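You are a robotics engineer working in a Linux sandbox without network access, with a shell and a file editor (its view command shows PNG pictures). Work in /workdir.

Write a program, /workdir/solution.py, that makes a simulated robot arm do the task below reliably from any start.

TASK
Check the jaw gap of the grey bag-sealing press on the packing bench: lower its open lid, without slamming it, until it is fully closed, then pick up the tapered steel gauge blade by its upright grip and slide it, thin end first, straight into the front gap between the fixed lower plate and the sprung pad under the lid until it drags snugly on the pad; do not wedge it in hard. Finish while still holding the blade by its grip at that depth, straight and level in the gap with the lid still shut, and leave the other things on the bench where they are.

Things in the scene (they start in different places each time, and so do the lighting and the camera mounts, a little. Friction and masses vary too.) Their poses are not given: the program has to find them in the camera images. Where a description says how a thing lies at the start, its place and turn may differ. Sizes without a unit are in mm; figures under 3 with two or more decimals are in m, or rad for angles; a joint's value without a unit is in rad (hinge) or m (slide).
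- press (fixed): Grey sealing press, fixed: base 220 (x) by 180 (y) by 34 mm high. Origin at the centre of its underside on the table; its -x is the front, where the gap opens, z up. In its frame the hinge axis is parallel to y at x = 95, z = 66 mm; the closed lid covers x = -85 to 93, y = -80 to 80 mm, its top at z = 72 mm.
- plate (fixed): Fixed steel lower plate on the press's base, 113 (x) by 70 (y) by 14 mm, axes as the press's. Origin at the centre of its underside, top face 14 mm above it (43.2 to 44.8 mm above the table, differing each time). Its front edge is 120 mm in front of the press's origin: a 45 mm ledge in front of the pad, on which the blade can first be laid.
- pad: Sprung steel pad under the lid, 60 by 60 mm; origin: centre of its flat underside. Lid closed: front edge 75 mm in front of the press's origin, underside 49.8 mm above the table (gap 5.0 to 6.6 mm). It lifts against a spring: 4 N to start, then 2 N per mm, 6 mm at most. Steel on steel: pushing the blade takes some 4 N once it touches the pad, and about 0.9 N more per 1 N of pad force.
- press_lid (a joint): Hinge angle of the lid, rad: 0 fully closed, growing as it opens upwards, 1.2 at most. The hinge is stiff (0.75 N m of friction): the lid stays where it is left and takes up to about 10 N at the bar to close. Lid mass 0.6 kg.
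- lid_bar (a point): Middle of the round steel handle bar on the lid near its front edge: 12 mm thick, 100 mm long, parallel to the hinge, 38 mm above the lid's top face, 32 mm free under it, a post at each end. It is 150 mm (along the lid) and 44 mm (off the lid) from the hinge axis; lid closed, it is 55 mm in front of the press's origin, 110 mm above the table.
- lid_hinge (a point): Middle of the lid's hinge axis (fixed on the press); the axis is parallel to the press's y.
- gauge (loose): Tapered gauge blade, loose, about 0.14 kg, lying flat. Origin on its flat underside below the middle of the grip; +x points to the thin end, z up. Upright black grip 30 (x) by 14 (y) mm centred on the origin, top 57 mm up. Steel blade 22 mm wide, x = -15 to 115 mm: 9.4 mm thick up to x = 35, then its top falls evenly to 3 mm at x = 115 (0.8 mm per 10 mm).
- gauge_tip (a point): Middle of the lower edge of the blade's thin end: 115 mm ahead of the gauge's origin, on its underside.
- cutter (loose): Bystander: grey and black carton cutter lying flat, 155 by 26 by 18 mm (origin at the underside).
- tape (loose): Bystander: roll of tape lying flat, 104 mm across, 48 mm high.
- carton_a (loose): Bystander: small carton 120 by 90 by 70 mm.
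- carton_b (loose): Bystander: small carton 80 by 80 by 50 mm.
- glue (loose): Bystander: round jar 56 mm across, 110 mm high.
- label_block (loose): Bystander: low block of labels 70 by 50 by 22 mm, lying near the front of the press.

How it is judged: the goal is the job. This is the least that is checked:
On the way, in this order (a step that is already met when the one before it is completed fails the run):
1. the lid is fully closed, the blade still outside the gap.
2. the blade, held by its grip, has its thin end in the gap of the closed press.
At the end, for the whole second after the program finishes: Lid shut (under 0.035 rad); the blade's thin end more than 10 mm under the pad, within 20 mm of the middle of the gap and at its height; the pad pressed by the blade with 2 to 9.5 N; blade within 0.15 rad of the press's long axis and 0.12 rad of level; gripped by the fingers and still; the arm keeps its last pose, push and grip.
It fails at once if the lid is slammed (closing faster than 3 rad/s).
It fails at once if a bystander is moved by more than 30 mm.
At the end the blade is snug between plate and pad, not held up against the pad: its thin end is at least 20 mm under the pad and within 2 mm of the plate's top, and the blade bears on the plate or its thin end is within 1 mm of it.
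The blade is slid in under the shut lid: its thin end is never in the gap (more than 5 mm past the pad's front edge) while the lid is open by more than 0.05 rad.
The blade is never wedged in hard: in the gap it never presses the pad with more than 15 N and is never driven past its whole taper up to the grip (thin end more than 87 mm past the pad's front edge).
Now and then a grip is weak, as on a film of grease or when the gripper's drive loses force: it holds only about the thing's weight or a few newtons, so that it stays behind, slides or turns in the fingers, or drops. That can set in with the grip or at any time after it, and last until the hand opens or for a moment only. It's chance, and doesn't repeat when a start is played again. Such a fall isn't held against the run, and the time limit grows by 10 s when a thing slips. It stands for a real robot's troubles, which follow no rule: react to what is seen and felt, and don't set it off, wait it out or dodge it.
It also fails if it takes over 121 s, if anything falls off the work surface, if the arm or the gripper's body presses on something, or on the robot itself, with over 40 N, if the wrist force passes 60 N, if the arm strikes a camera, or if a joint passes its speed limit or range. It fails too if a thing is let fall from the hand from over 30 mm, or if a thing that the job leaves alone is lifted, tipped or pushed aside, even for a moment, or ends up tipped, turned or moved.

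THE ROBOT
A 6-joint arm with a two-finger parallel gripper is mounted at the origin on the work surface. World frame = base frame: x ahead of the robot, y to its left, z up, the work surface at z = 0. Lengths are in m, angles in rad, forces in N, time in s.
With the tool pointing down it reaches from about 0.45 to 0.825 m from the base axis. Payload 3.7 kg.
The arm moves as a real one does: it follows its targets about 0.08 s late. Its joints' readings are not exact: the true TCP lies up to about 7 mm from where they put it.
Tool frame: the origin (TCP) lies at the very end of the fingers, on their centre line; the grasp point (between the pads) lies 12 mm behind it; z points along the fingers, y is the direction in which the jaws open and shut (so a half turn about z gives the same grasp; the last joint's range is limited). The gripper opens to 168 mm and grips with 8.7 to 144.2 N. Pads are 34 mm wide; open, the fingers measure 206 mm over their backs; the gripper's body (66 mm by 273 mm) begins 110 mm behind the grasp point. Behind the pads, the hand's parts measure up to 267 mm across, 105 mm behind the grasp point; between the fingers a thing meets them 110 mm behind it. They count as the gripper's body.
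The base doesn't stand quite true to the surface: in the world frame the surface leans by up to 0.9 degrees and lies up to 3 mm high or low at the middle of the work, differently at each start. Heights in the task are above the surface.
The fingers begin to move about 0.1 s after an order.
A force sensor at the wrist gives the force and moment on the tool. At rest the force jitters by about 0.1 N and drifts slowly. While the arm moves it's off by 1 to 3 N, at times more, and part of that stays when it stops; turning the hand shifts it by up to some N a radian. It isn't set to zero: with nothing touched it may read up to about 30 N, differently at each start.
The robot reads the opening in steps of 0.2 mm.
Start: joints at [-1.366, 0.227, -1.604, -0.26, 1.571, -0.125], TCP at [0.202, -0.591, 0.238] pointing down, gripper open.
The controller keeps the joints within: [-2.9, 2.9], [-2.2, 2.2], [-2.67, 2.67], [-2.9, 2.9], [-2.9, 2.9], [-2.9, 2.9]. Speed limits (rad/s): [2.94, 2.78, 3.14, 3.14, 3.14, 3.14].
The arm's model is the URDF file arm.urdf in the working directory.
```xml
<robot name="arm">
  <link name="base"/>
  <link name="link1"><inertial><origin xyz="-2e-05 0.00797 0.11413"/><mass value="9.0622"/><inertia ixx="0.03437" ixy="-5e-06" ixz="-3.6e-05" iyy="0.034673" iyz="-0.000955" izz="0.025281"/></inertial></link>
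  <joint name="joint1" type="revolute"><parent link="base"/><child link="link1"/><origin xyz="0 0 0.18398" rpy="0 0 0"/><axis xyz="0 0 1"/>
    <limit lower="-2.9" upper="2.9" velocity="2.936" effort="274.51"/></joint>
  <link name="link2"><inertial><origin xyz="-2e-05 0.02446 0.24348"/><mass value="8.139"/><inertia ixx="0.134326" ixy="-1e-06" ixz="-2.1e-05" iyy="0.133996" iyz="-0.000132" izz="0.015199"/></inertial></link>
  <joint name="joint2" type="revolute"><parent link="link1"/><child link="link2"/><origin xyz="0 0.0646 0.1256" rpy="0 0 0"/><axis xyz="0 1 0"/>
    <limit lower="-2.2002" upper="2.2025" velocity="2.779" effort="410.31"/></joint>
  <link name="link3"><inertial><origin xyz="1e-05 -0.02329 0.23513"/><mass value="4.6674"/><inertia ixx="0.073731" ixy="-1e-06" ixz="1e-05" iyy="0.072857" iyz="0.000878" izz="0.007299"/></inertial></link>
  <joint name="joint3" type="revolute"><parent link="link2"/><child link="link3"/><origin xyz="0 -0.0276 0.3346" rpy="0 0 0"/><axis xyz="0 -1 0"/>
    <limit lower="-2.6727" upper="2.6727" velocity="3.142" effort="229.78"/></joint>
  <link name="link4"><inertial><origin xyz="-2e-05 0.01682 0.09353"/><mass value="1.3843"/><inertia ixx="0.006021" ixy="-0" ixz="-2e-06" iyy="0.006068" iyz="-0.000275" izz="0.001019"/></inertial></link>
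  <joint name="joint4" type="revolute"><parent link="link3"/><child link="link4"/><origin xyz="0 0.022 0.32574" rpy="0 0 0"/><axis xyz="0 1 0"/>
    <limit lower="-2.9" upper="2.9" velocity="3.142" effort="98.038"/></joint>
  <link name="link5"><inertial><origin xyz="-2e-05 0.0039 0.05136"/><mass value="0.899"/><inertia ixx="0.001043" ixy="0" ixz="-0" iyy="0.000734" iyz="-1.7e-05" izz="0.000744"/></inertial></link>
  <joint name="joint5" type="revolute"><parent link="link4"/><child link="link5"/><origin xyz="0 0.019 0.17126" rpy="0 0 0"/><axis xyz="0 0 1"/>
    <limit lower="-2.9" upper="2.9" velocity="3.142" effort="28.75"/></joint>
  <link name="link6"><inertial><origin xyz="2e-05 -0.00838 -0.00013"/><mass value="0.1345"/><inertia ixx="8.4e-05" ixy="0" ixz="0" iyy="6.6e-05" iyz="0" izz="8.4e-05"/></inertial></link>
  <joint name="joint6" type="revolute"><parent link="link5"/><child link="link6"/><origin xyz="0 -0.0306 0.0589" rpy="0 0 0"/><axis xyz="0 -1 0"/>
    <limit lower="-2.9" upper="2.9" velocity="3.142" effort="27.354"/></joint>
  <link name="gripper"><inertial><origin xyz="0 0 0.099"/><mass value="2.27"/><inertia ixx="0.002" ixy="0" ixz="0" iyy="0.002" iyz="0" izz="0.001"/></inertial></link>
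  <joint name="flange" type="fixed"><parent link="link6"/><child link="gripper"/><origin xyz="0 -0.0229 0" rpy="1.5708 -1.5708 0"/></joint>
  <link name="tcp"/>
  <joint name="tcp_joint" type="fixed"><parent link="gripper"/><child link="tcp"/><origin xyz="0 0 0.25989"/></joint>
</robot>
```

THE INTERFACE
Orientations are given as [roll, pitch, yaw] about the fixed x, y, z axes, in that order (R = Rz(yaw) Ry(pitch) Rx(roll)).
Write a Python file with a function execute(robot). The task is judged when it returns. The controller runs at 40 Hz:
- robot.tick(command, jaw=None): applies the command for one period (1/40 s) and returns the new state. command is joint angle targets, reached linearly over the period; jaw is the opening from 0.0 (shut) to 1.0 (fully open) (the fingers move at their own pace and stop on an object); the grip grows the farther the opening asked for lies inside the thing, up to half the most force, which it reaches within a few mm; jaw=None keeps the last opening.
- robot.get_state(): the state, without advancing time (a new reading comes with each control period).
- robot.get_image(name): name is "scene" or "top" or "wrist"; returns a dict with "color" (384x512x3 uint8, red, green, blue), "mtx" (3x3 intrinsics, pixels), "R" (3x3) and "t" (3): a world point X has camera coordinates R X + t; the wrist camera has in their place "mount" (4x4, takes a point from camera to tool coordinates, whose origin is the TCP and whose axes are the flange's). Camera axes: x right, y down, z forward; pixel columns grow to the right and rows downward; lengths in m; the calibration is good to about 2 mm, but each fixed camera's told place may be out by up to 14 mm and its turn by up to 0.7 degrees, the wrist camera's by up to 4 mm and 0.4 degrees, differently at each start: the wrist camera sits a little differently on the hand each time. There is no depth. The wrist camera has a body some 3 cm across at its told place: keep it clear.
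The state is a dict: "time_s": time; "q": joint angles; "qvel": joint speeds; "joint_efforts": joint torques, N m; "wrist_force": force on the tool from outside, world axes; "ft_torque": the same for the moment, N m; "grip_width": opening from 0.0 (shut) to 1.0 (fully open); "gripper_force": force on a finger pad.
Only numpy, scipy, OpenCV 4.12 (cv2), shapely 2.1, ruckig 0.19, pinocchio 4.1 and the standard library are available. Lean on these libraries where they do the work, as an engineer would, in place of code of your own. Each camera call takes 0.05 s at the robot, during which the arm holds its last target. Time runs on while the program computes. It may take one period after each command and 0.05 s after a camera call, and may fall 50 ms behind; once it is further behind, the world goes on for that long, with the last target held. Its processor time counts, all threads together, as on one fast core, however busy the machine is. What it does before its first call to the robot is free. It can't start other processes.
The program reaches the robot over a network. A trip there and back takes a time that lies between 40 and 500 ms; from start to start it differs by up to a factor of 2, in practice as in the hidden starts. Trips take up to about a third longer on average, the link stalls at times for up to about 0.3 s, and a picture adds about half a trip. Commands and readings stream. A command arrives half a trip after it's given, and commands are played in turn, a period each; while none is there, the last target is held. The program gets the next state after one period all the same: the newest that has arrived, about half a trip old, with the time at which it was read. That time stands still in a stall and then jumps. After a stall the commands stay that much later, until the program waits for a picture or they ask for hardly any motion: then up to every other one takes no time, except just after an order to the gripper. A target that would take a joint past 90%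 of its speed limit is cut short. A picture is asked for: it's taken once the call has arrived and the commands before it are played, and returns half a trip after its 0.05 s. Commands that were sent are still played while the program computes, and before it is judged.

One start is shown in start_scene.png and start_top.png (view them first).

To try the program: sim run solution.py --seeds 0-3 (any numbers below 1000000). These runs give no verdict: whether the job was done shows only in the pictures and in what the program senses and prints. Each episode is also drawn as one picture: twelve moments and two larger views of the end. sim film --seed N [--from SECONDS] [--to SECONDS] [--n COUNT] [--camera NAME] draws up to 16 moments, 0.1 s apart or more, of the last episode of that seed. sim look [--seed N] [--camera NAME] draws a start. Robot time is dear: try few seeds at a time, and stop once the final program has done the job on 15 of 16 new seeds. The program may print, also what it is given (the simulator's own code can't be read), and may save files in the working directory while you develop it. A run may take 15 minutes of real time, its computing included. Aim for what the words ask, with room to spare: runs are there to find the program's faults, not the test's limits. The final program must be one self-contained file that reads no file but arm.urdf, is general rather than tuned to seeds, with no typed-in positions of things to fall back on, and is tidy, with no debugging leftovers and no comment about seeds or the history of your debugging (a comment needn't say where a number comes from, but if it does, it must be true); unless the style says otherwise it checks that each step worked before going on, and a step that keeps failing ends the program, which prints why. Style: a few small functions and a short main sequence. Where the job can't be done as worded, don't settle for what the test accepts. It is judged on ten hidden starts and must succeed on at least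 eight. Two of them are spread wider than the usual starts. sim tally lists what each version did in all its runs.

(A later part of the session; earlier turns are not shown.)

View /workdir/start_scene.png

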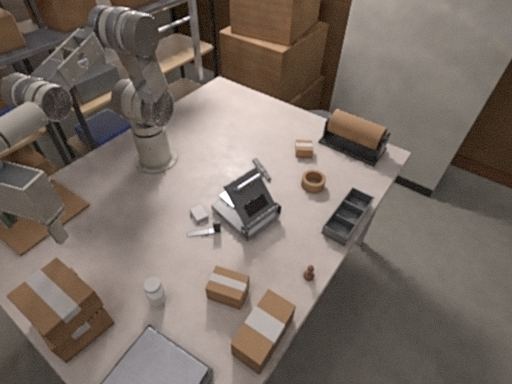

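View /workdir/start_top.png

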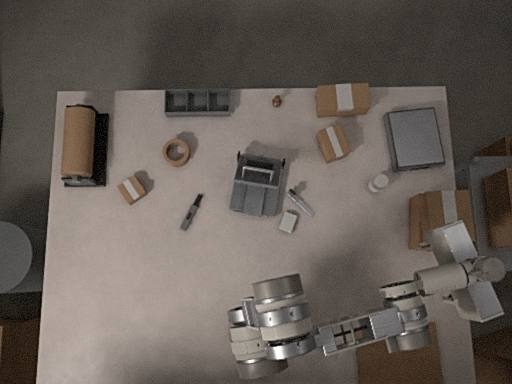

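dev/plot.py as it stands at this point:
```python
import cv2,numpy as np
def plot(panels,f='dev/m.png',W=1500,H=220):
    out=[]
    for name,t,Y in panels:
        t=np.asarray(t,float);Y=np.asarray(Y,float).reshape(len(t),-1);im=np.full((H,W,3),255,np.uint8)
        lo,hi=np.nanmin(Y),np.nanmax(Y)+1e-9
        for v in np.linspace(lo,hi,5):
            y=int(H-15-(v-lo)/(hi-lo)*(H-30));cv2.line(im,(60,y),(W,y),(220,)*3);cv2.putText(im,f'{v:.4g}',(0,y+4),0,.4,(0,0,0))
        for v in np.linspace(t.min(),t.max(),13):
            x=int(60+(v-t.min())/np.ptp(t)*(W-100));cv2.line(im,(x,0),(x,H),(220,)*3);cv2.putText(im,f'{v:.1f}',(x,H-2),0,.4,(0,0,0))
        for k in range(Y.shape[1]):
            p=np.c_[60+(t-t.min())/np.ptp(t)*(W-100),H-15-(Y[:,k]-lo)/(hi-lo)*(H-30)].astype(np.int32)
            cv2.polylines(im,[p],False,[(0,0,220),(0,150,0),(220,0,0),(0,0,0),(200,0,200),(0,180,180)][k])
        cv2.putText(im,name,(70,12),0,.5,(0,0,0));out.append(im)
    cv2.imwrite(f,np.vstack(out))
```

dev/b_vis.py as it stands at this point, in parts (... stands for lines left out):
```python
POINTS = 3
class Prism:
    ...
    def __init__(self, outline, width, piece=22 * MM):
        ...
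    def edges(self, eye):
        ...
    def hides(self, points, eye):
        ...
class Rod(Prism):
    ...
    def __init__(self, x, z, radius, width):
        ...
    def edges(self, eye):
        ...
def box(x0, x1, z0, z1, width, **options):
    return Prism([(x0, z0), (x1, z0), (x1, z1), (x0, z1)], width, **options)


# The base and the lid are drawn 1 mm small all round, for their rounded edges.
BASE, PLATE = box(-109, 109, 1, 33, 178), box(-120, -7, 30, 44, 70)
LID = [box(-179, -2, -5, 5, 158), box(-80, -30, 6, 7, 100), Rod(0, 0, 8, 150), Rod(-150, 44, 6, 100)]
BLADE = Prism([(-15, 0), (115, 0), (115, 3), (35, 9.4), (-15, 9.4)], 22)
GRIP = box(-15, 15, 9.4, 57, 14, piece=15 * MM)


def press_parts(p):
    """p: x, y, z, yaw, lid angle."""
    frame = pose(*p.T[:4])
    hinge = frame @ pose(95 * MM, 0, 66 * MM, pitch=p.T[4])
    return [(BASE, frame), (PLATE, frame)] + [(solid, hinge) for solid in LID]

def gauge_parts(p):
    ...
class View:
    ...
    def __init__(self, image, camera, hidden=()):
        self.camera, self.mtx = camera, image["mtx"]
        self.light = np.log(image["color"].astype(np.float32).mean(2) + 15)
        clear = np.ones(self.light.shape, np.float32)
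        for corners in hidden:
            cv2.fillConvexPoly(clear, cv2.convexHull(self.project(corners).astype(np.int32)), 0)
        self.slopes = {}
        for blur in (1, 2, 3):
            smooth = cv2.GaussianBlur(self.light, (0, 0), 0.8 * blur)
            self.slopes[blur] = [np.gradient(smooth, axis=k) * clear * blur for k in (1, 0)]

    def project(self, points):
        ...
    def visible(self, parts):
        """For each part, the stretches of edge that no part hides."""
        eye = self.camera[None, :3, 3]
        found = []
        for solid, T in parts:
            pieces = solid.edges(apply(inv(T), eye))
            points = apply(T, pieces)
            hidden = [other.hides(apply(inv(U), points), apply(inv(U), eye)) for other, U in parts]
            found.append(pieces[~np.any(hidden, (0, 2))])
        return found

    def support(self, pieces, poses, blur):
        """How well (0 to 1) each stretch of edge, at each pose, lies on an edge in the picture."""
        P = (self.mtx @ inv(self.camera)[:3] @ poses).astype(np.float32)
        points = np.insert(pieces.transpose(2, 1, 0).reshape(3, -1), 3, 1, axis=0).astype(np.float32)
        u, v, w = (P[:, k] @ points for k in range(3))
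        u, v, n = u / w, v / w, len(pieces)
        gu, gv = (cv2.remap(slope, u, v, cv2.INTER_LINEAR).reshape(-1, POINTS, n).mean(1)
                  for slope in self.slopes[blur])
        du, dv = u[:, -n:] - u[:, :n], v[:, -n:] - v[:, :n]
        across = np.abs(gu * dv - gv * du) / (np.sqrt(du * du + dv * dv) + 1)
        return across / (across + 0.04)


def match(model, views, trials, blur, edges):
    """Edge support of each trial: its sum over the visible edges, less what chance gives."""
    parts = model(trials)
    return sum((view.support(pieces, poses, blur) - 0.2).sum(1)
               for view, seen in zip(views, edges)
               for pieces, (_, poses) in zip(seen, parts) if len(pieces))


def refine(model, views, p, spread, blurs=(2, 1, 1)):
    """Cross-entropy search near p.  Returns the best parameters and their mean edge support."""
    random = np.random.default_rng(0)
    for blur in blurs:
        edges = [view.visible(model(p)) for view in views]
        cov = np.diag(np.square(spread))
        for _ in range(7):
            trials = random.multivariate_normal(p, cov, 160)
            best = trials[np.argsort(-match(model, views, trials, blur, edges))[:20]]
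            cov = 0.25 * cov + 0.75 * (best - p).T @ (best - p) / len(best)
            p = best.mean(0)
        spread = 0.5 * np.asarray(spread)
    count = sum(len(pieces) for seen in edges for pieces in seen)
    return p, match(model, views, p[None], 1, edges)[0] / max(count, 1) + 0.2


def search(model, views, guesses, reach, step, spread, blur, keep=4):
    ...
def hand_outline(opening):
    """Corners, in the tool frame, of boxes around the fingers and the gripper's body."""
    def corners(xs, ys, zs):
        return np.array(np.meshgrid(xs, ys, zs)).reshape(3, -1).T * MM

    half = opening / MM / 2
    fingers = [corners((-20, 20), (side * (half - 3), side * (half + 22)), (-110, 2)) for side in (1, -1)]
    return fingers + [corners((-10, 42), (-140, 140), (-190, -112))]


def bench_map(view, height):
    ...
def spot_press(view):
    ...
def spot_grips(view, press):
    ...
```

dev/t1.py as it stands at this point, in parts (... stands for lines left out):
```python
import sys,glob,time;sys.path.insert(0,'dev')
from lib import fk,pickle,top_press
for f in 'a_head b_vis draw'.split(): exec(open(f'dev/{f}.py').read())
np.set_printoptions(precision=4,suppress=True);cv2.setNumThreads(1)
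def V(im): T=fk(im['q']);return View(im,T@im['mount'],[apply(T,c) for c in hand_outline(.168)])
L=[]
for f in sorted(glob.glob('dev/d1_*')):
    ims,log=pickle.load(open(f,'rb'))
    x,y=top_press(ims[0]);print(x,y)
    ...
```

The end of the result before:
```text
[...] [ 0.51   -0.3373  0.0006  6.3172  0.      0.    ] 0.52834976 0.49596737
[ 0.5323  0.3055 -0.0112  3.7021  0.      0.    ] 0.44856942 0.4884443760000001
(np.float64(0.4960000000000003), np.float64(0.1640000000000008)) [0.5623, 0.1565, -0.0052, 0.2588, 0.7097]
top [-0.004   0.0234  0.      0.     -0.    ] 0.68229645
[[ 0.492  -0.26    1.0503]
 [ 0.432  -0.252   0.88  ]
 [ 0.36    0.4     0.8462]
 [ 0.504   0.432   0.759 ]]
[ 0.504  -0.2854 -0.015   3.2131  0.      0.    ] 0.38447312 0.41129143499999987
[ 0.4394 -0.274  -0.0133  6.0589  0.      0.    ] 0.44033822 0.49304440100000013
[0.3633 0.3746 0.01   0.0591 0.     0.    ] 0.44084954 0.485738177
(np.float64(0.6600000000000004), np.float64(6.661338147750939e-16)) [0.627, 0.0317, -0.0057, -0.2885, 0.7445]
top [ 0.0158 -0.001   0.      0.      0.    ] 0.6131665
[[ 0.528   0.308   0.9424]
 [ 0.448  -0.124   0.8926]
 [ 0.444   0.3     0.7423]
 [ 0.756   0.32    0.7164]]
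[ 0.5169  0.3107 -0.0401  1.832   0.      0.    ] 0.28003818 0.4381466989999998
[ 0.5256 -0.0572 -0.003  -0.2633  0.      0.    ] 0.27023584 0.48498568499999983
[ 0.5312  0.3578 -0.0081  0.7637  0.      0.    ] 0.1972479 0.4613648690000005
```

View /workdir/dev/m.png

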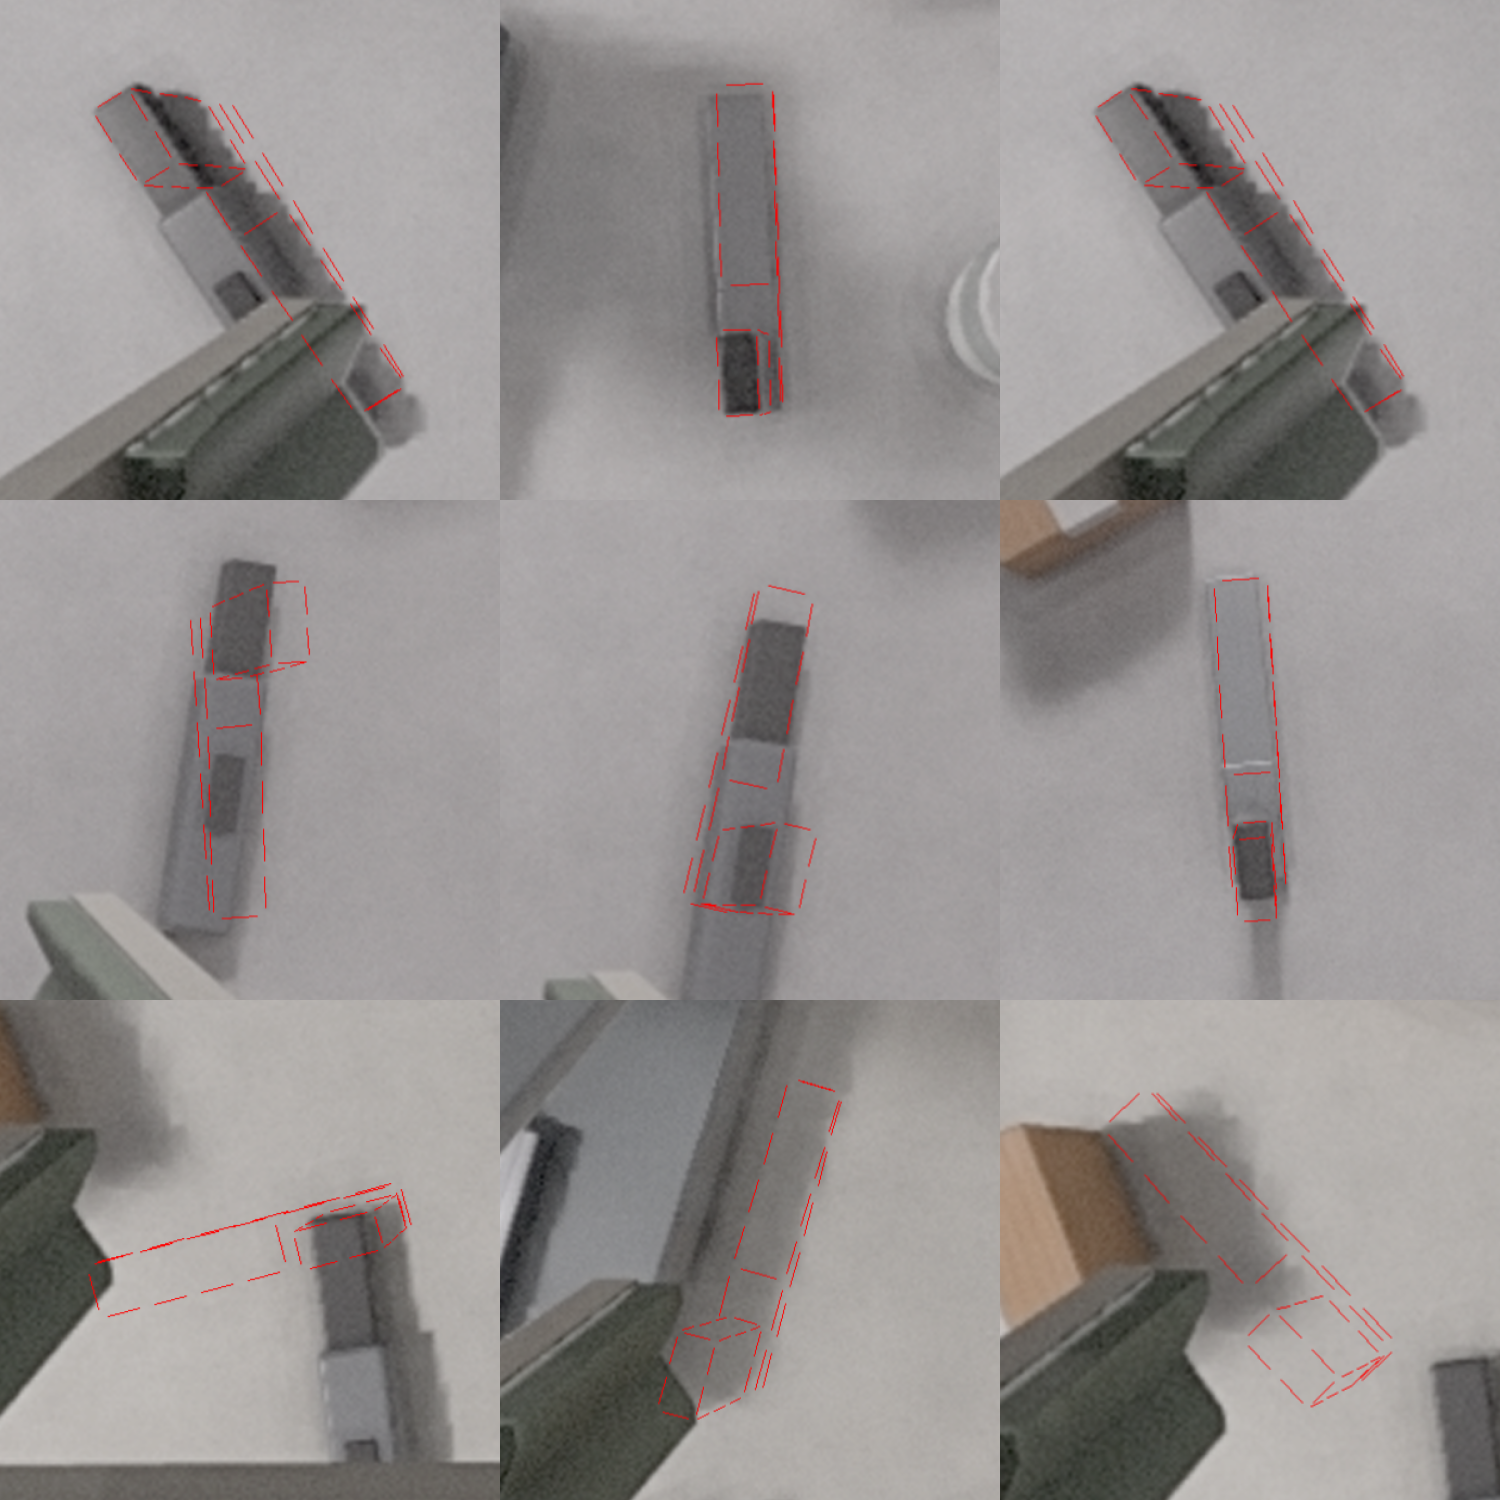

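```bash
cd /workdir; python3 - <<'E'
s=open('dev/b_vis.py').read()
s=s.replace("""GRIP = box(-15, 15, 9.4, 57, 14, piece=15 * MM)
""","""GRIP = box(-15, 15, 9.4, 57, 14, piece=15 * MM)
GRIP_CORE = np.array([(x, y, z) for x in (-11, 11) for y in (-4, 4) for z in (18, 35, 52)]) * MM
""")
s=s.replace("""        self.slopes = {}
""","""        bench = np.percentile(self.light[clear > 0], 70)
        self.black = (np.clip(bench - cv2.GaussianBlur(self.light, (0, 0), 1), 0, 1.1) - 0.5) * clear
        self.slopes = {}
""")
a=s.index("    def support(");b=s.index("def refine(")
s=s[:a]+'''    def pixels(self, points, poses):
        """Columns and rows of the same points at each of many poses."""
        P = (self.mtx @ inv(self.camera)[:3] @ poses).astype(np.float32)
        points = np.insert(points.T, 3, 1, axis=0).astype(np.float32)
        u, v, w = (P[:, k] @ points for k in range(3))
        return u / w, v / w

    def evidence(self, solid, pieces, poses, blur):
        """For each pose of a solid, how far its edges (and the grip's black) show beyond chance."""
        total, n = 0, len(pieces)
        if n:
            u, v = self.pixels(pieces.swapaxes(0, 1).reshape(-1, 3), poses)
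            gu, gv = (cv2.remap(slope, u, v, cv2.INTER_LINEAR).reshape(-1, POINTS, n).mean(1)
                      for slope in self.slopes[blur])
            du, dv = u[:, -n:] - u[:, :n], v[:, -n:] - v[:, :n]
            across = np.abs(gu * dv - gv * du) / (np.sqrt(du * du + dv * dv) + 1)
            total = (across / (across + 0.04) - 0.2).sum(1)
        if solid is GRIP:
            total = total + cv2.remap(self.black, *self.pixels(GRIP_CORE, poses), cv2.INTER_LINEAR).sum(1)
        return total


def match(model, views, trials, blur, edges):
    parts = model(trials)
    return sum(view.evidence(solid, pieces, poses, blur)
               for view, seen in zip(views, edges) for pieces, (solid, poses) in zip(seen, parts))


'''+s[b:]
s=s.replace("/ max(count, 1) + 0.2","/ max(count, 1)").replace("their mean edge support","their evidence per edge")
open('dev/b_vis.py','w').write(s)
E
cat > dev/c_arm.py <<'E'


# ---------------------------------------------------------------- the arm

MODEL = pin.buildModelFromUrdf("arm.urdf")
DATA = MODEL.createData()
TCP = MODEL.getFrameId("tcp")
LIMITS = np.array([2.88, 2.18, 2.64, 2.88, 2.88, 2.88])
STROKE = 168 * MM


def fk(q):
    pin.framesForwardKinematics(MODEL, DATA, q)
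    return DATA.oMf[TCP].homogeneous.copy()


def ik(T, q=None):
    """Joints for a tool pose, near q if given, else with the elbow up; no limits applied."""
    if q is None:
        bearing = np.arctan2(T[1, 3], T[0, 3])
        q = ik(T, np.array([bearing, 0.2, -1.8, -0.4, np.pi / 2, wrap(bearing - heading(T))]))
        return np.r_[q[:5], wrap(q[5])]
    for _ in range(60):
        error = pin.log6(inv(fk(q)) @ T).vector
        if np.abs(error).max() < 1e-6:
            return q
        J = pin.computeFrameJacobian(MODEL, DATA, q, TCP)
        step = np.linalg.solve(J.T @ J + 1e-6 * np.eye(6), J.T @ error)
        q = q + step * min(1, 0.3 / np.abs(step).max())
    raise Failed(f"the point {T[:3, 3].round(3)} is out of reach")


def ease(seconds):
    """Minimum-jerk progress from 0 to 1, one value per control period."""
    u = np.linspace(0, 1, int(seconds / DT) + 2)[1:]
    return u ** 3 * (10 - 15 * u + 6 * u * u)


def shifted(T, offset):
    return pose(*offset) @ T


class Arm:
    """Streams joint targets, and keeps the latest readings."""

    def __init__(self, robot):
        self.robot = robot
        self.state = robot.get_state()
        self.q = np.array(self.state["q"])
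        self.history = [self.state]

    target = property(lambda self: fk(self.q))
    tool = property(lambda self: fk(self.state["q"]))
    opening = property(lambda self: self.state["grip_width"] * STROKE)

    def force(self, count=3):
        return np.mean([state["wrist_force"] for state in self.history[-count:]], 0)

    def tick(self, q, opening=None):
        if np.any(np.abs(q) > LIMITS + 0.01):
            raise Failed(f"joints {q.round(2)} are out of range")
        self.q = q
        self.state = self.robot.tick(q, None if opening is None else opening / STROKE)
        if self.state["time_s"] > self.history[-1]["time_s"]:
            self.history.append(self.state)

    def wait(self, seconds):
        """Hold still until the readings have moved on by this long."""
        end = self.state["time_s"] + seconds
        while self.state["time_s"] < end:
            self.tick(self.q)

    def settle(self, tolerance=0.002):
        """Hold until the readings show the arm at rest on its target (or for 1.5 s)."""
        end = self.state["time_s"] + 1.5
        while self.state["time_s"] < end and (np.abs(self.state["q"] - self.q).max() > tolerance
                                              or np.abs(self.state["qvel"]).max() > 0.01):
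            self.tick(self.q)

    def swing(self, T, speed=1.3):
        """Move in joint space."""
        start, goal = self.q, ik(T)
        if np.any(np.abs(goal) > LIMITS + 0.01):
            raise Failed(f"the point {T[:3, 3].round(3)} is out of reach")
        span = (np.abs(goal - start) * [1, 1.2, 1, 1, 1, 0.65]).max()
        for u in ease(0.4 + 1.6 * span / speed):
            self.tick(start + u * (goal - start))

    def line(self, T, speed=0.15):
        """Move the tool along a straight line."""
        start = self.target
        turn = Rotation.from_matrix(T[:3, :3] @ start[:3, :3].T).as_rotvec()
        span = max(np.linalg.norm(T[:3, 3] - start[:3, 3]), 0.15 * np.linalg.norm(turn))
        for u in ease(0.35 + span / speed):
            here = shifted(start, u * (T[:3, 3] - start[:3, 3]))
            here[:3, :3] = pin.exp3(u * turn) @ start[:3, :3]
            self.tick(ik(here, self.q))

    def jaws(self, opening):
        """Order an opening, and wait until the fingers are there or have stopped on something."""
        self.tick(self.q, opening)
        end = self.state["time_s"] + 3
        while self.state["time_s"] < end:
            self.tick(self.q)
            if abs(self.opening - opening) < MM or (opening < self.opening and self.state["gripper_force"] > 5):
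                break

    def look(self):
        self.settle()
        image = self.robot.get_image("wrist")
        self.tick(self.q)
        hidden = [apply(self.tool, corners) for corners in hand_outline(self.opening)]
        return View(image, self.tool @ image["mount"], hidden)

    def look_from_top(self):
        image = self.robot.get_image("top")
        return View(image, inv(np.vstack([np.c_[image["R"], image["t"]], (0, 0, 0, 1)])))
E
cat > dev/d_exp.py <<'E'

def find_press(arm, top):
    x, y = spot_press(top)
    arm.tick(arm.q, 0.0)
    arm.line(shifted(arm.target, (0, 0, 0.12)), 0.3)
    views = []
    for side in (-1, 1):
        arm.swing(pose(x - 0.11, y + side * 0.12, 0.35, pitch=-0.27) @ DOWN)
        views.append(arm.look())
    guesses = [(x, y, 0, yaw, lid) for yaw in np.arange(-0.7, 0.71, 0.1) for lid in np.arange(0.36, 1.21, 0.12)]
    p, q = search(press_parts, views, guesses, 0.09, 0.009, [0.004, 0.004, 0.003, 0.03, 0.05], 3, 5)
    print('press', p, q)
    return p, views

def bar_at(angle):
    return apply(pose(95 * MM, 0, 66 * MM, pitch=angle), np.array([[-150, 0, 44]]) * MM)[0]

def creep(arm, d, dist, speed, limit):
    start = arm.target; f0 = arm.force(6); d=np.array(d)
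    for s in np.arange(0, dist, speed * DT):
        arm.tick(ik(shifted(start, s * d), arm.q))
        if -(arm.force() - f0) @ d > limit: return True

def execute(robot):
    arm = Arm(robot)
    top = arm.look_from_top()
    p, views = find_press(arm, top)
    press = pose(*p[:4]); lid = p[4]
    t, _ = search(press_parts, [top], [p], .045, .004, [.003, .003, 0, 0, 0], 1, 1)
    top.camera = shifted(top.camera, (p - t)[:3])
    fits = [search(gauge_parts, views + [top], [(x, y, p[2], a, 0, 0) for a in np.arange(0, 6.28, .09)], .024, .003, [.002, .002, .001, .03, 0, 0], 1, 3) for x, y, _ in spot_grips(top, press)]
    for f in fits: print('cand', f)
    g = max(fits, key=lambda f: f[1])[0]
    at = lambda a, dx, dz: press @ pose(*(bar_at(a) + (dx * MM, 0, dz * MM))) @ DOWN
    mark('lid')
    arm.swing(at(lid, 40, 40)); arm.line(at(lid, 40, -10))
    arm.line(at(lid, 27, -10), .05)
    for u in ease(0.6 + 2.5 * (lid - .45)):
        arm.tick(ik(at(lid + u * (.45 - lid), 27 - 4 * min(1, 5 * u), -10 - 8 * u), arm.q))
    arm.line(at(.45, 30, 28)); arm.line(at(.45, 2, 24)); arm.look()
    arm.line(at(.45, 2, 12), .05)
    mark('stroke2')
    for u in ease(2):
        arm.tick(ik(at(.45 - u * .4, 2 - 4 * u, 12 - 6 * min(1, 4 * u)), arm.q))
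    arm.settle(); arm.wait(.3); mark('creep')
    creep(arm, (0, 0, -1), .025, .004, 12); arm.wait(.8)
    z = arm.tool[2, 3] - .116; print('z', z, p[2]); mark('up')
    arm.line(shifted(arm.target, (0, 0, .08)))
    arm.swing(press @ pose(-.1, 0, .2, pitch=-.1) @ DOWN)
    v = arm.look()
    p, q = refine(press_parts, [v], np.r_[p[:2], z, p[3], 0], [.003, .003, .003, .02, .02]); print('shut', p, q)
    press = pose(*p[:2], z, p[3])
    vs = []
    for side in (-1, 1):
        arm.swing(pose(*g[:2], z, g[3]) @ pose(0.02, side * .09, .17) @ DOWN)
        vs.append(arm.look())
    g, q = search(gauge_parts, vs, [g + (0, 0, 0, a, 0, 0) for a in (-.08, -.04, 0, .04, .08)], .016, .002, [.002, .002, .003, .02, 0, 0], 2, 3); print('gauge', g, q)
    tilt = .12
    hold = pose(0, 0, .024, pitch=tilt) @ DOWN
    G = pose(*g)
    arm.tick(arm.q, .045)
    arm.swing(shifted(G @ hold, (0, 0, .13))); arm.line(G @ hold, .12); arm.look(); mark('close')
    arm.jaws(0); arm.wait(.4); arm.look(); print('w', arm.opening, arm.state['gripper_force'])
    arm.line(shifted(arm.target, (0, 0, .025))); arm.look()
    arm.line(shifted(arm.target, (0, 0, .11)))
    arm.swing(press @ pose(-.23, 0, .135) @ hold, 1.0); arm.look()
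    for pitch in (.035, -.035):
        tip = press @ pose(-.083, 0, .052, pitch=pitch) @ pose(-.115)
        if pitch > 0:
            arm.line(press @ pose(-.23, 0, .06) @ hold)
        arm.line(tip @ hold, .05); arm.look(); arm.wait(.3); mark('touch')
        creep(arm, (0, 0, -1), .02, .003, 3); arm.wait(1); mark('rise')
        creep(arm, (0, 0, 1), .004, .002, 30); arm.look()
E
cat > dev/hook.py <<'E'

# ---- development recorder
import pickle, time, traceback, os
REC = dict(log=[], ims=[], marks=[], views=[], fits=[])
def mark(s): REC['marks'].append((len(REC['log']), s))
class Proxy:
    def __init__(s, r): s.r = r
    def get_state(s): return s.r.get_state()
    def tick(s, q, jaw=None):
        st = s.r.tick(q, jaw); REC['log'].append((np.array(q), jaw, st)); return st
    def get_image(s, n):
        im = s.r.get_image(n); REC['ims'].append(dict(im, name=n, k=len(REC['log']))); return im
_refine = refine
_Vi = View.__init__
def _vi(s, image, camera, hidden=()):
    _Vi(s, image, camera, hidden); s.idx = len(REC['ims']) - 1; REC['views'].append((s.idx, camera, hidden))
View.__init__ = _vi
def refine(model, views, p, *a, **k):
    r = _refine(model, views, p, *a, **k)
    REC['fits'].append((len(REC['log']), [(v.idx, v.camera) for v in views], model.__name__, r)); return r
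_execute = execute
def execute(robot):
    np.set_printoptions(precision=4, suppress=True, linewidth=150)
    try: _execute(Proxy(robot))
    except Exception: print(traceback.format_exc())
    q = REC['ims'][0]['t']
    name = f'dev/rec/{TAG}_{abs(q[0] * 1e5):05.0f}.pkl'; print(name)
    pickle.dump(REC, open(name, 'wb'))
E
mkdir -p dev/rec; cat > dev/mk.sh <<'E'
#!/bin/bash
# mk.sh main-file tag
cat dev/a_head.py dev/b_vis.py dev/c_arm.py $1 dev/hook.py > dev/run.py; echo "TAG='$2'" >> dev/run.py
E
chmod +x dev/mk.sh; dev/mk.sh dev/d_exp.py e1; sim run dev/run.py --seeds 0-2
```

```text
seed 0: ran (30.35 s, 2.86 s of it while the program computed)
  peaks (forces smoothed over 0.04 s; joint_speed as a share of its limit): {'wrist_N': 55.9, 'joint_speed': 0.64}
  printed:
    press [ 0.6275  0.0317 -0.0003 -0.2933  0.731 ] 0.36074206
    cand (array([ 0.5103,  0.3068, -0.0142,  3.3759,  0.    ,  0.    ]), np.float32(0.23433985))
    cand (array([ 0.4323, -0.1207, -0.0008,  4.9623,  0.    ,  0.    ]), np.float32(0.015567197))
    cand (array([ 0.4253,  0.2853, -0.0061,  0.3399,  0.    ,  0.    ]), np.float32(0.09755557))
    cand (array([ 0.7326,  0.3287, -0.0204,  5.7125,  0.    ,  0.    ]), np.float32(0.20702736))
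    z -0.0018993140555441795 -0.00027098499374736564
    shut [ 0.6301  0.0309 -0.0027 -0.2919  0.0302] 0.38990772
    Traceback (most recent call last):
      File "/workdir/dev/run.py", line 469, in execute
        try: _execute(Proxy(robot))
             ~~~~~~~~^^^^^^^^^^^^^^
      File "/workdir/dev/run.py", line 427, in execute
        arm.swing(pose(*g[:2], z, g[3]) @ pose(0.02, side * .09, .17) @ DOWN)
        ~~~~~~~~~^^^^^^^^^^^^^^^^^^^^^^^^^^^^^^^^^^^^^^^^^^^^^^^^^^^^^^^^^^^^
      File "/workdir/dev/run.py", line 339, in swing
        raise Failed(f"the point {T[:3, 3].round(3)} is out of reach")
    program.Failed: the point [0.512 0.215 0.168] is out of reach
    
    dev/rec/e1_01335.pkl
seed 1: stopped at 21.38 s: the force at the wrist passed 60 N (21.38 s, 2.59 s of it while the program computed)
  peaks (forces smoothed over 0.04 s; joint_speed as a share of its limit): {'wrist_N': 60.23, 'joint_speed': 0.41}
  printed:
    press [ 0.5608  0.1565 -0.0025  0.2696  0.7078] 0.43244645
    cand (array([ 0.5033, -0.2856, -0.0157,  3.0714,  0.    ,  0.    ]), np.float32(0.19565555))
    cand (array([0.3659, 0.3755, 0.0035, 0.0817, 0.    , 0.    ]), np.float32(0.4465951))
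    cand (array([ 0.4397, -0.2772, -0.0177,  6.0576,  0.    ,  0.    ]), np.float32(0.1724176))
    cand (array([ 0.5059,  0.4169, -0.0097,  1.8531,  0.    ,  0.    ]), np.float32(0.27019072))
seed 2: stopped at 20.51 s: the force at the wrist passed 60 N (20.51 s, 2.77 s of it while the program computed)
  peaks (forces smoothed over 0.04 s; joint_speed as a share of its limit): {'wrist_N': 60.33, 'joint_speed': 0.33}
  printed:
    press [ 0.5533 -0.1304 -0.0083 -0.253   0.6249] 0.35502294
    cand (array([ 0.5303,  0.3237, -0.0236,  3.7753,  0.    ,  0.    ]), np.float32(0.23026909))
    cand (array([ 0.5081, -0.3389, -0.0084,  0.0804,  0.    ,  0.    ]), np.float32(0.57888144))
    cand (array([ 0.4712,  0.274 , -0.0216,  0.7493,  0.    ,  0.    ]), np.float32(0.22725086))
    cand (array([ 0.6906,  0.2928, -0.0191,  4.7898,  0.    ,  0.    ]), np.float32(0.15425394))
seed 0 drawn, picture: /workdir/pics/film_7_0.png
seed 1 drawn, picture: /workdir/pics/film_7_1.png
seed 2 drawn, picture: /workdir/pics/film_7_2.png
3 run
```

```bash
cd /workdir; cat > dev/an.py <<'E'
import sys,glob,time,pickle;sys.path.insert(0,'dev')
from plot import plot
for f in 'a_head b_vis c_arm draw'.split(): exec(open(f'dev/{f}.py').read())
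np.set_printoptions(precision=4,suppress=True,linewidth=160);cv2.setNumThreads(1)
def load(f): return pickle.load(open(f,'rb'))
def views(R): return {i:View(R['ims'][i],c,h) for i,c,h in R['views']}
def trace(R,a,b=None,f='dev/m.png',yaw=0):
    L=R['log'][a:b];k=np.arange(len(L))*DT+a*DT;Rz=pose(yaw=yaw)[:3,:3]
    C=np.array([fk(q)[:3,3] for q,_,s in L])@Rz*1e3;P=np.array([fk(s['q'])[:3,3] for q,_,s in L])@Rz*1e3
    F=np.array([s['wrist_force'] for q,_,s in L])@Rz;M=np.array([s['ft_torque'] for q,_,s in L])@Rz
    plot([('x cmd,meas',k,np.c_[C[:,0],P[:,0]]),('z',k,np.c_[C[:,2],P[:,2]]),('err',k,P-C),('F',k,F-F[0]),('M',k,M-M[0]),('lag',k,k-[s['time_s'] for q,_,s in L]),('grip',k,[s['gripper_force'] for q,_,s in L])],f)
def strip(R,ids=None,f='dev/m2.png',n=3):
    sheet([(255*(R['ims'][i]['color'][...,::-1]/255.)**.8).astype(np.uint8) for i in ids or range(len(R['ims']))],n,f)
E
python3 -c "
exec(open('dev/an.py').read())
R=load('dev/rec/e1_01335.pkl');print(R['marks']);m={b:a for a,b in R['marks']}
trace(R,m['stroke2'],m['up']+5);strip(R)
"
```

View /workdir/dev/m.png

View /workdir/dev/m2.png

View /workdir/pics/film_7_1.png

```text
[(192, 'lid'), (445, 'stroke2'), (549, 'creep'), (689, 'up')]
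```

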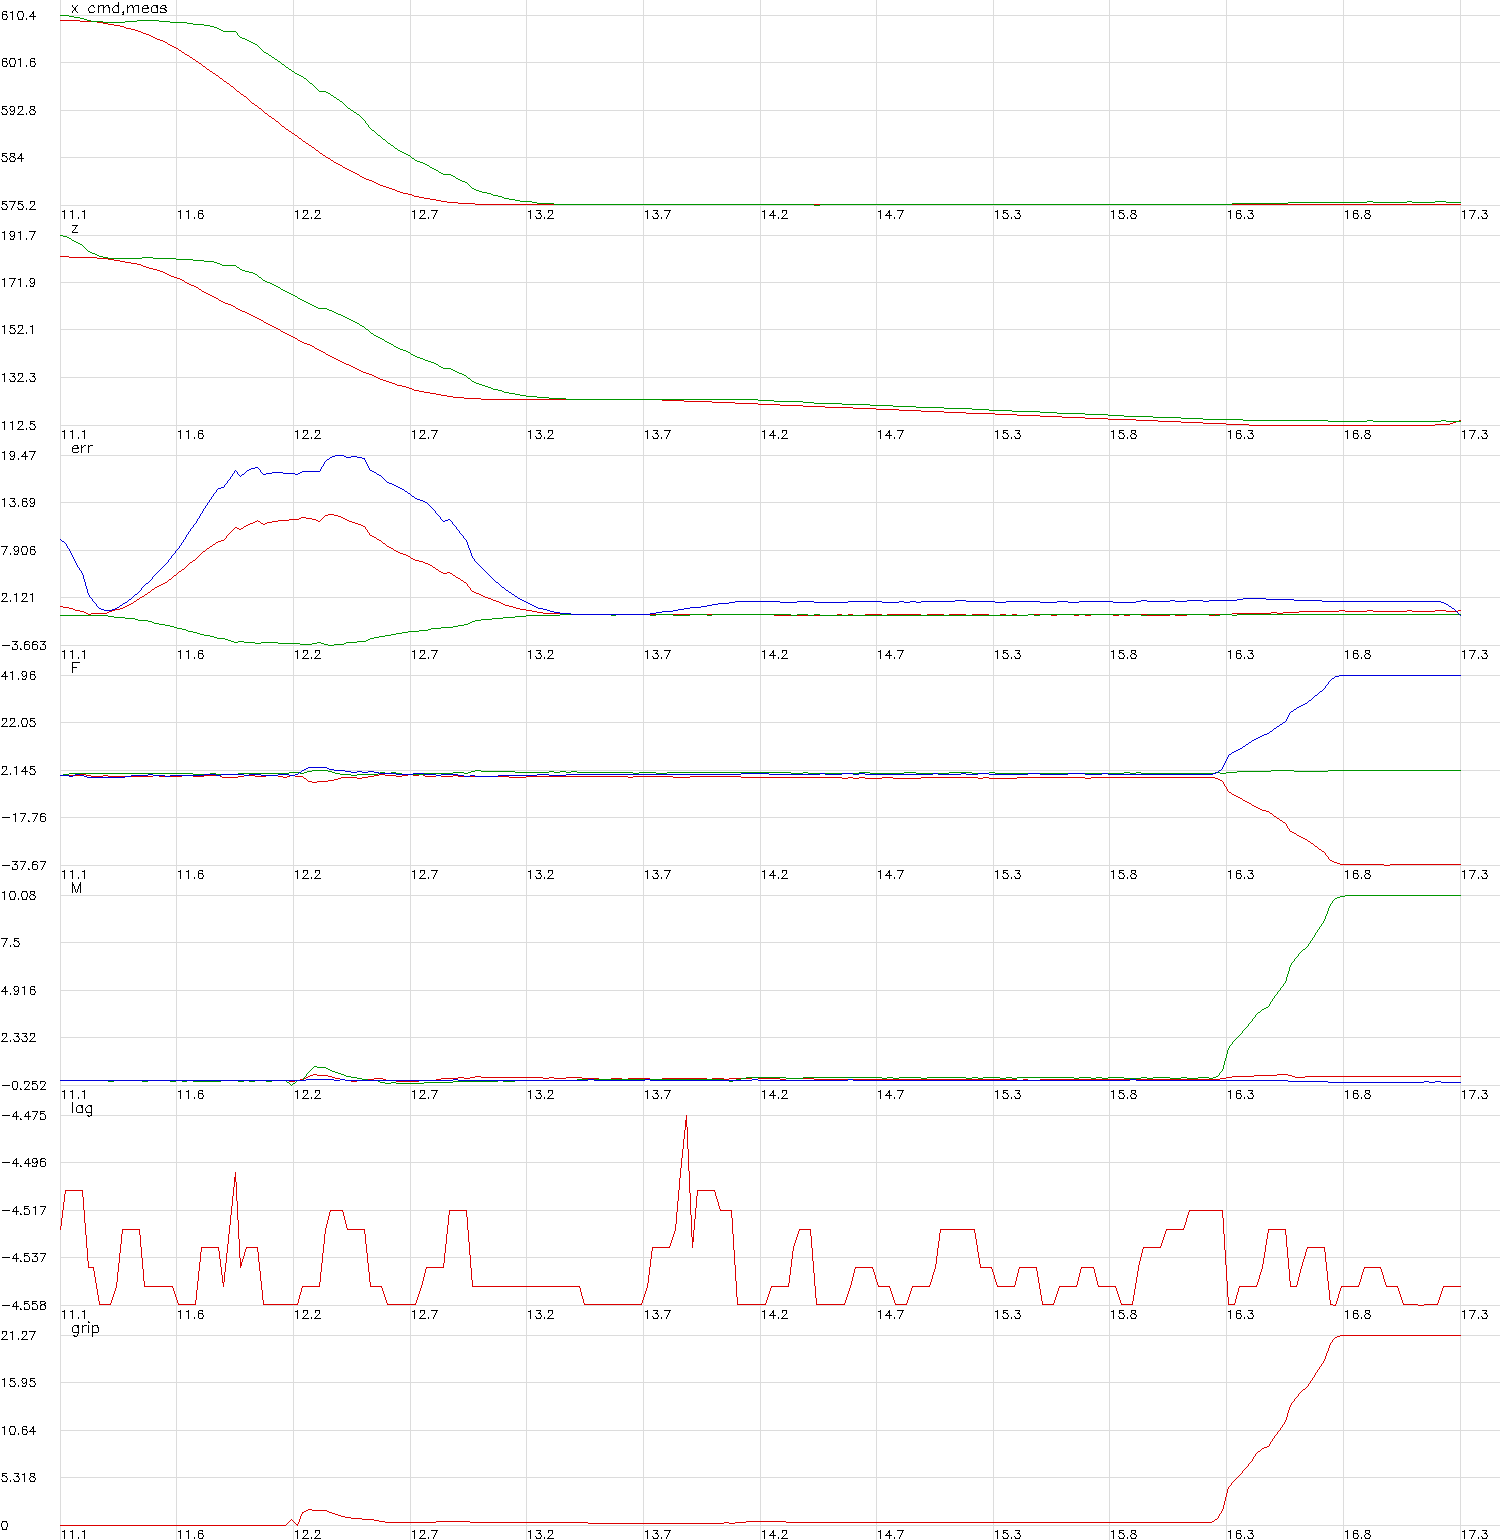

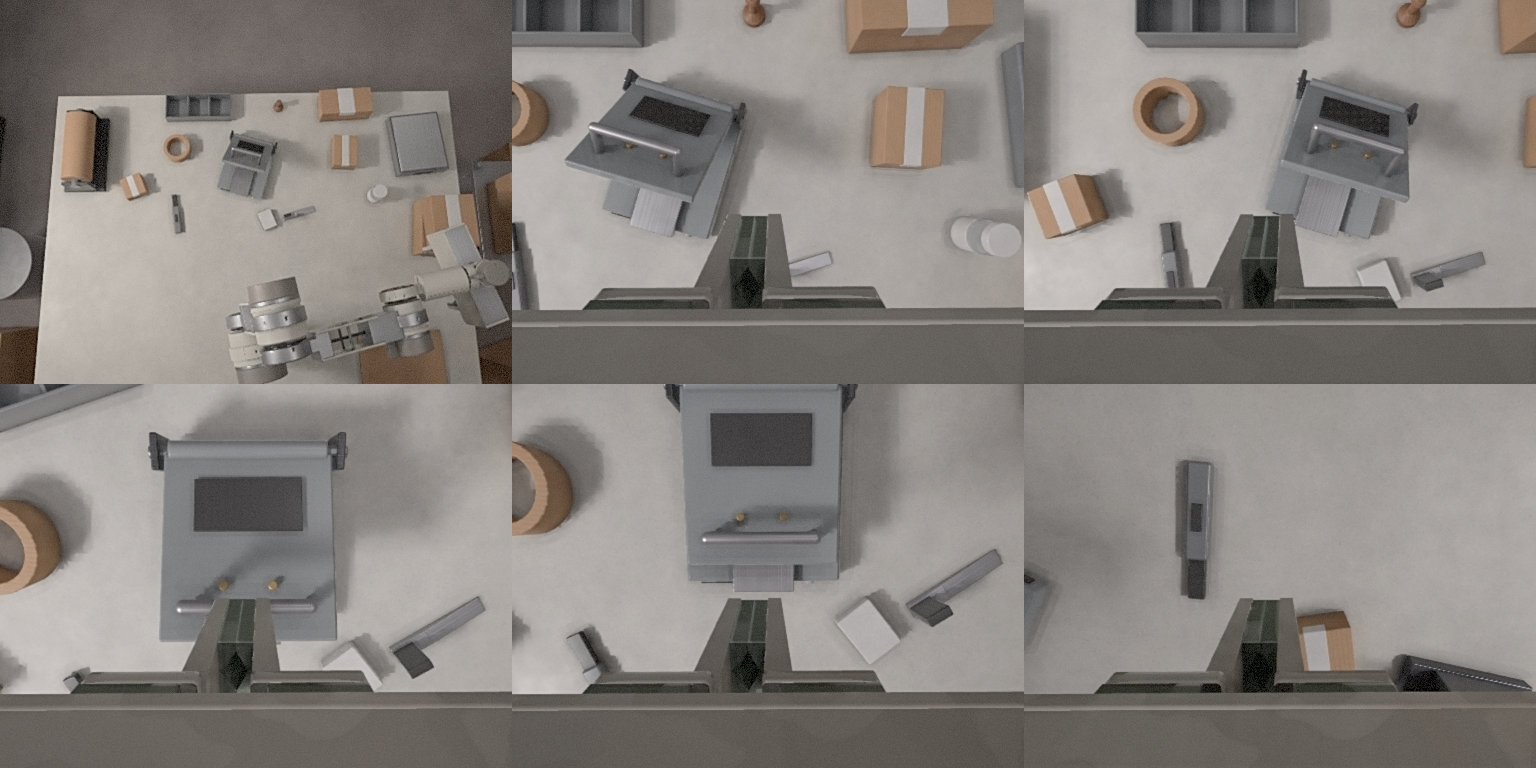

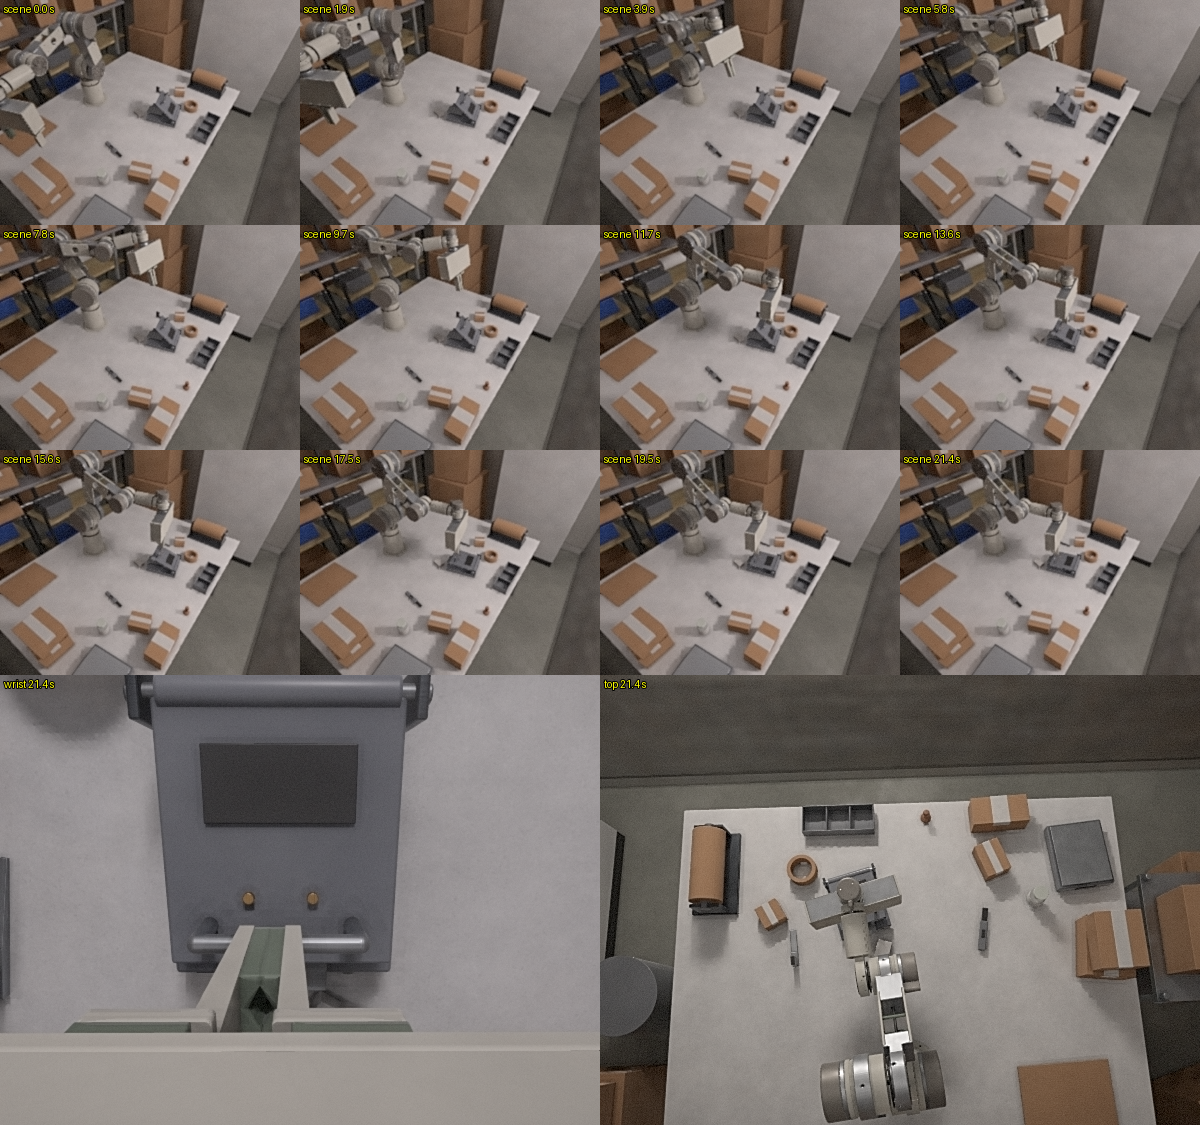

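```bash
cd /workdir; python3 - <<'E'
s=open('dev/b_vis.py').read()
s=s.replace("""    return fingers + [corners((-10, 42), (-140, 140), (-190, -112))]""","""    rails = corners((-10, 22), (-half - 68, half + 68), (-130, -102))
    return fingers + [rails, corners((-10, 33), (-140, 140), (-190, -130))]""")
s=s.replace("corners((-20, 20), (side * (half - 3), side * (half + 22)), (-110, 2))","corners((-19, 19), (side * (half - 1), side * (half + 18)), (-110, 1))")
s=s.replace("        clear = np.ones(","        self.clear = clear = np.ones(")
s=s.replace("""            found.append(pieces[~np.any(hidden, (0, 2))])""","""            clear = cv2.remap(self.clear, self.project(points), None, cv2.INTER_NEAREST).all(1)
            found.append(pieces[clear & ~np.any(hidden, (0, 2))])""")
s=s.replace("the stretches of edge that no part hides","the stretches of edge in the picture that neither a part nor the hand hides")
s=s.replace("match(model, views, p[None], 1, edges)[0] / max(count, 1)","match(model, views, p[None], 1, edges)[0] / (count + 10)")
open('dev/b_vis.py','w').write(s)
s=open('dev/c_arm.py').read()
s=s.replace('''    def jaws(''','''    def creep(self, direction, distance, lead, speed=6 * MM):
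        """Advance slowly, yielding the distance that the readings show after each period.

        The target never runs more than `lead` ahead of that reading, which bounds the force
        of a contact however late it is reported.
        """
        start, ordered, end = self.target, 0.0, self.state["time_s"] + 2 + distance / lead
        while self.state["time_s"] < end:
            done = (self.tool - start)[:3, 3] @ direction
            if done > distance - 0.1 * MM:
                return
            yield done
            ordered = max(ordered, min(ordered + speed * DT, done + lead, distance))
            self.tick(ik(shifted(start, ordered * np.asarray(direction)), self.q))

    def jaws(''')
open('dev/c_arm.py','w').write(s)
s=open('dev/d_exp.py').read()
a=s.index("def creep");b=s.index("def execute")
s=s[:a]+'''def creep(arm, d, dist, lead, limit):
    f0 = arm.force(6); d=np.array(d)
    for s in arm.creep(d, dist, lead):
        if -(arm.force(2) - f0) @ d > limit: return True

'''+s[b:]
s=s.replace("x - 0.11, y + side * 0.12, 0.35, pitch=-0.27","x - 0.09, y + side * 0.12, 0.35, pitch=-0.2").replace("[.002, .002, .001, .03, 0, 0]","[.002, .002, 0, .03, 0, 0]")
s=s.replace("(0, 0, -1), .025, .004, 12); arm.wait(.8)","(0, 0, -1), .025, .0009, 5); arm.wait(.6)").replace("u * .4,","u * .39,")
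s=s.replace("creep(arm, (0, 0, -1), .02, .003, 3); arm.wait(1)","creep(arm, (0, 0, -1), .02, .0007, 2); arm.wait(1.5)").replace("(0, 0, 1), .004, .002, 30); arm.look()","(0, 0, 1), .002, .0004, 30); arm.look()")
s+='''    arm.line(press @ pose(-.083, 0, .052) @ pose(-.115) @ hold, .05); arm.settle(); arm.wait(.3); mark('level')
    creep(arm, (0, 0, -1), .02, .0006, 1.5); T = arm.tool
    arm.line(shifted(T, (0,0,.0002))); arm.settle(); arm.wait(.4); mark('slide')
    f0 = arm.force(6); d = press[:3, 0]; hit = None
    for s in arm.creep(d, .065, .003, .008):
        if hit is None and -(arm.force() - f0) @ d > 2.5: hit = s; print('hit', s - .008)
        if hit is not None and s > hit + .008 or np.linalg.norm(arm.force() - f0) > 12: break
    arm.wait(1.5); arm.look(); mark('end'); print(press)
'''
open('dev/d_exp.py','w').write(s)
E
dev/mk.sh dev/d_exp.py e2; sim run dev/run.py --seeds 0-2
```

```text
seed 0: ran (79.06 s, 2.31 s of it while the program computed)
  peaks (forces smoothed over 0.04 s; joint_speed as a share of its limit): {'wrist_N': 23.47, 'joint_speed': 0.38}
  printed:
    press [ 0.6287  0.0322  0.0002 -0.291   0.7199] 0.3604446
    cand (array([0.5096, 0.308 , 0.0002, 3.3327, 0.    , 0.    ]), np.float32(0.34901148))
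    cand (array([ 0.431 , -0.1184,  0.0002,  4.9837,  0.    ,  0.    ]), np.float32(0.38859138))
    cand (array([0.4241, 0.2862, 0.0002, 0.3218, 0.    , 0.    ]), np.float32(0.29555738))
    cand (array([0.7343, 0.3117, 0.0002, 1.9719, 0.    , 0.    ]), np.float32(0.23587012))
    z -0.0014984007692148277 0.00019747687168726632
    shut [ 0.63    0.0309 -0.002  -0.2898  0.0166] 0.39322835
    gauge [ 0.4349 -0.1178  0.0013  4.9902  0.      0.    ] 0.4376722
    w 0.013858350196405191 72.0404863357544
    hit 0.035664882087262886
    [[ 0.9583  0.2857  0.      0.63  ]
     [-0.2857  0.9583 -0.      0.0309]
     [-0.      0.      1.     -0.0015]
     [ 0.      0.      0.      1.    ]]
    dev/rec/e2_01335.pkl
seed 1: ran (82.12 s, 3.63 s of it while the program computed)
  peaks (forces smoothed over 0.04 s; joint_speed as a share of its limit): {'wrist_N': 26.64, 'joint_speed': 0.41}
  printed:
    press [ 0.5615  0.1563 -0.0029  0.2665  0.7065] 0.42071345
    cand (array([ 0.5023, -0.2832, -0.0029,  3.02  ,  0.    ,  0.    ]), np.float32(0.31539384))
    cand (array([ 0.3649,  0.3769, -0.0029,  0.087 ,  0.    ,  0.    ]), np.float32(0.43369716))
    cand (array([ 0.439 , -0.2723, -0.0029,  6.075 ,  0.    ,  0.    ]), np.float32(0.29804704))
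    cand (array([ 0.5056,  0.4146, -0.0029,  1.8544,  0.    ,  0.    ]), np.float32(0.26879588))
    z -0.0043243981113934155 -0.002884524278365028
    shut [ 0.5613  0.1565 -0.0067  0.2677  0.0083] 0.41207644
    gauge [ 0.3659  0.3748 -0.0015  0.1085  0.      0.    ] 0.35054818
    w 0.013858350196405191 12.30223998427391
    hit 0.0422130921977251
    [[ 0.9644 -0.2646  0.      0.5613]
     [ 0.2646  0.9644  0.      0.1565]
     [-0.      0.      1.     -0.0043]
     [ 0.      0.      0.      1.    ]]
    dev/rec/e2_04949.pkl
seed 2: ran (101.12 s, 2.95 s of it while the program computed)
  peaks (forces smoothed over 0.04 s; joint_speed as a share of its limit): {'wrist_N': 18.39, 'joint_speed': 0.35}
  printed:
    press [ 0.5543 -0.1319 -0.0018 -0.2549  0.5702] 0.34976855
    cand (array([ 0.5234,  0.3189, -0.0018,  3.6572,  0.    ,  0.    ]), np.float32(0.32707313))
    cand (array([ 0.5065, -0.3376, -0.0018,  0.0732,  0.    ,  0.    ]), np.float32(0.5093118))
    cand (array([ 0.47  ,  0.2623, -0.0018,  0.8374,  0.    ,  0.    ]), np.float32(0.30207735))
    cand (array([ 0.6798,  0.2719, -0.0018,  1.7667,  0.    ,  0.    ]), np.float32(0.28343633))
    z -0.006273694202585958 -0.0018166206886404148
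    shut [ 0.5533 -0.1308 -0.0088 -0.2511 -0.0181] 0.42321154
    gauge [ 0.5096 -0.3363 -0.0112  0.0677  0.      0.    ] 0.38363302
    w 0.013858350196405191 71.9749653339386
    hit 0.038686221344148605
    [[ 0.9686  0.2485  0.      0.5533]
     [-0.2485  0.9686 -0.     -0.1308]
     [-0.      0.      1.     -0.0063]
     [ 0.      0.      0.      1.    ]]
    dev/rec/e2_04045.pkl
seed 0 drawn, picture: /workdir/pics/film_10_0.png
seed 1 drawn, picture: /workdir/pics/film_10_1.png
seed 2 drawn, picture: /workdir/pics/film_10_2.png
3 run
```

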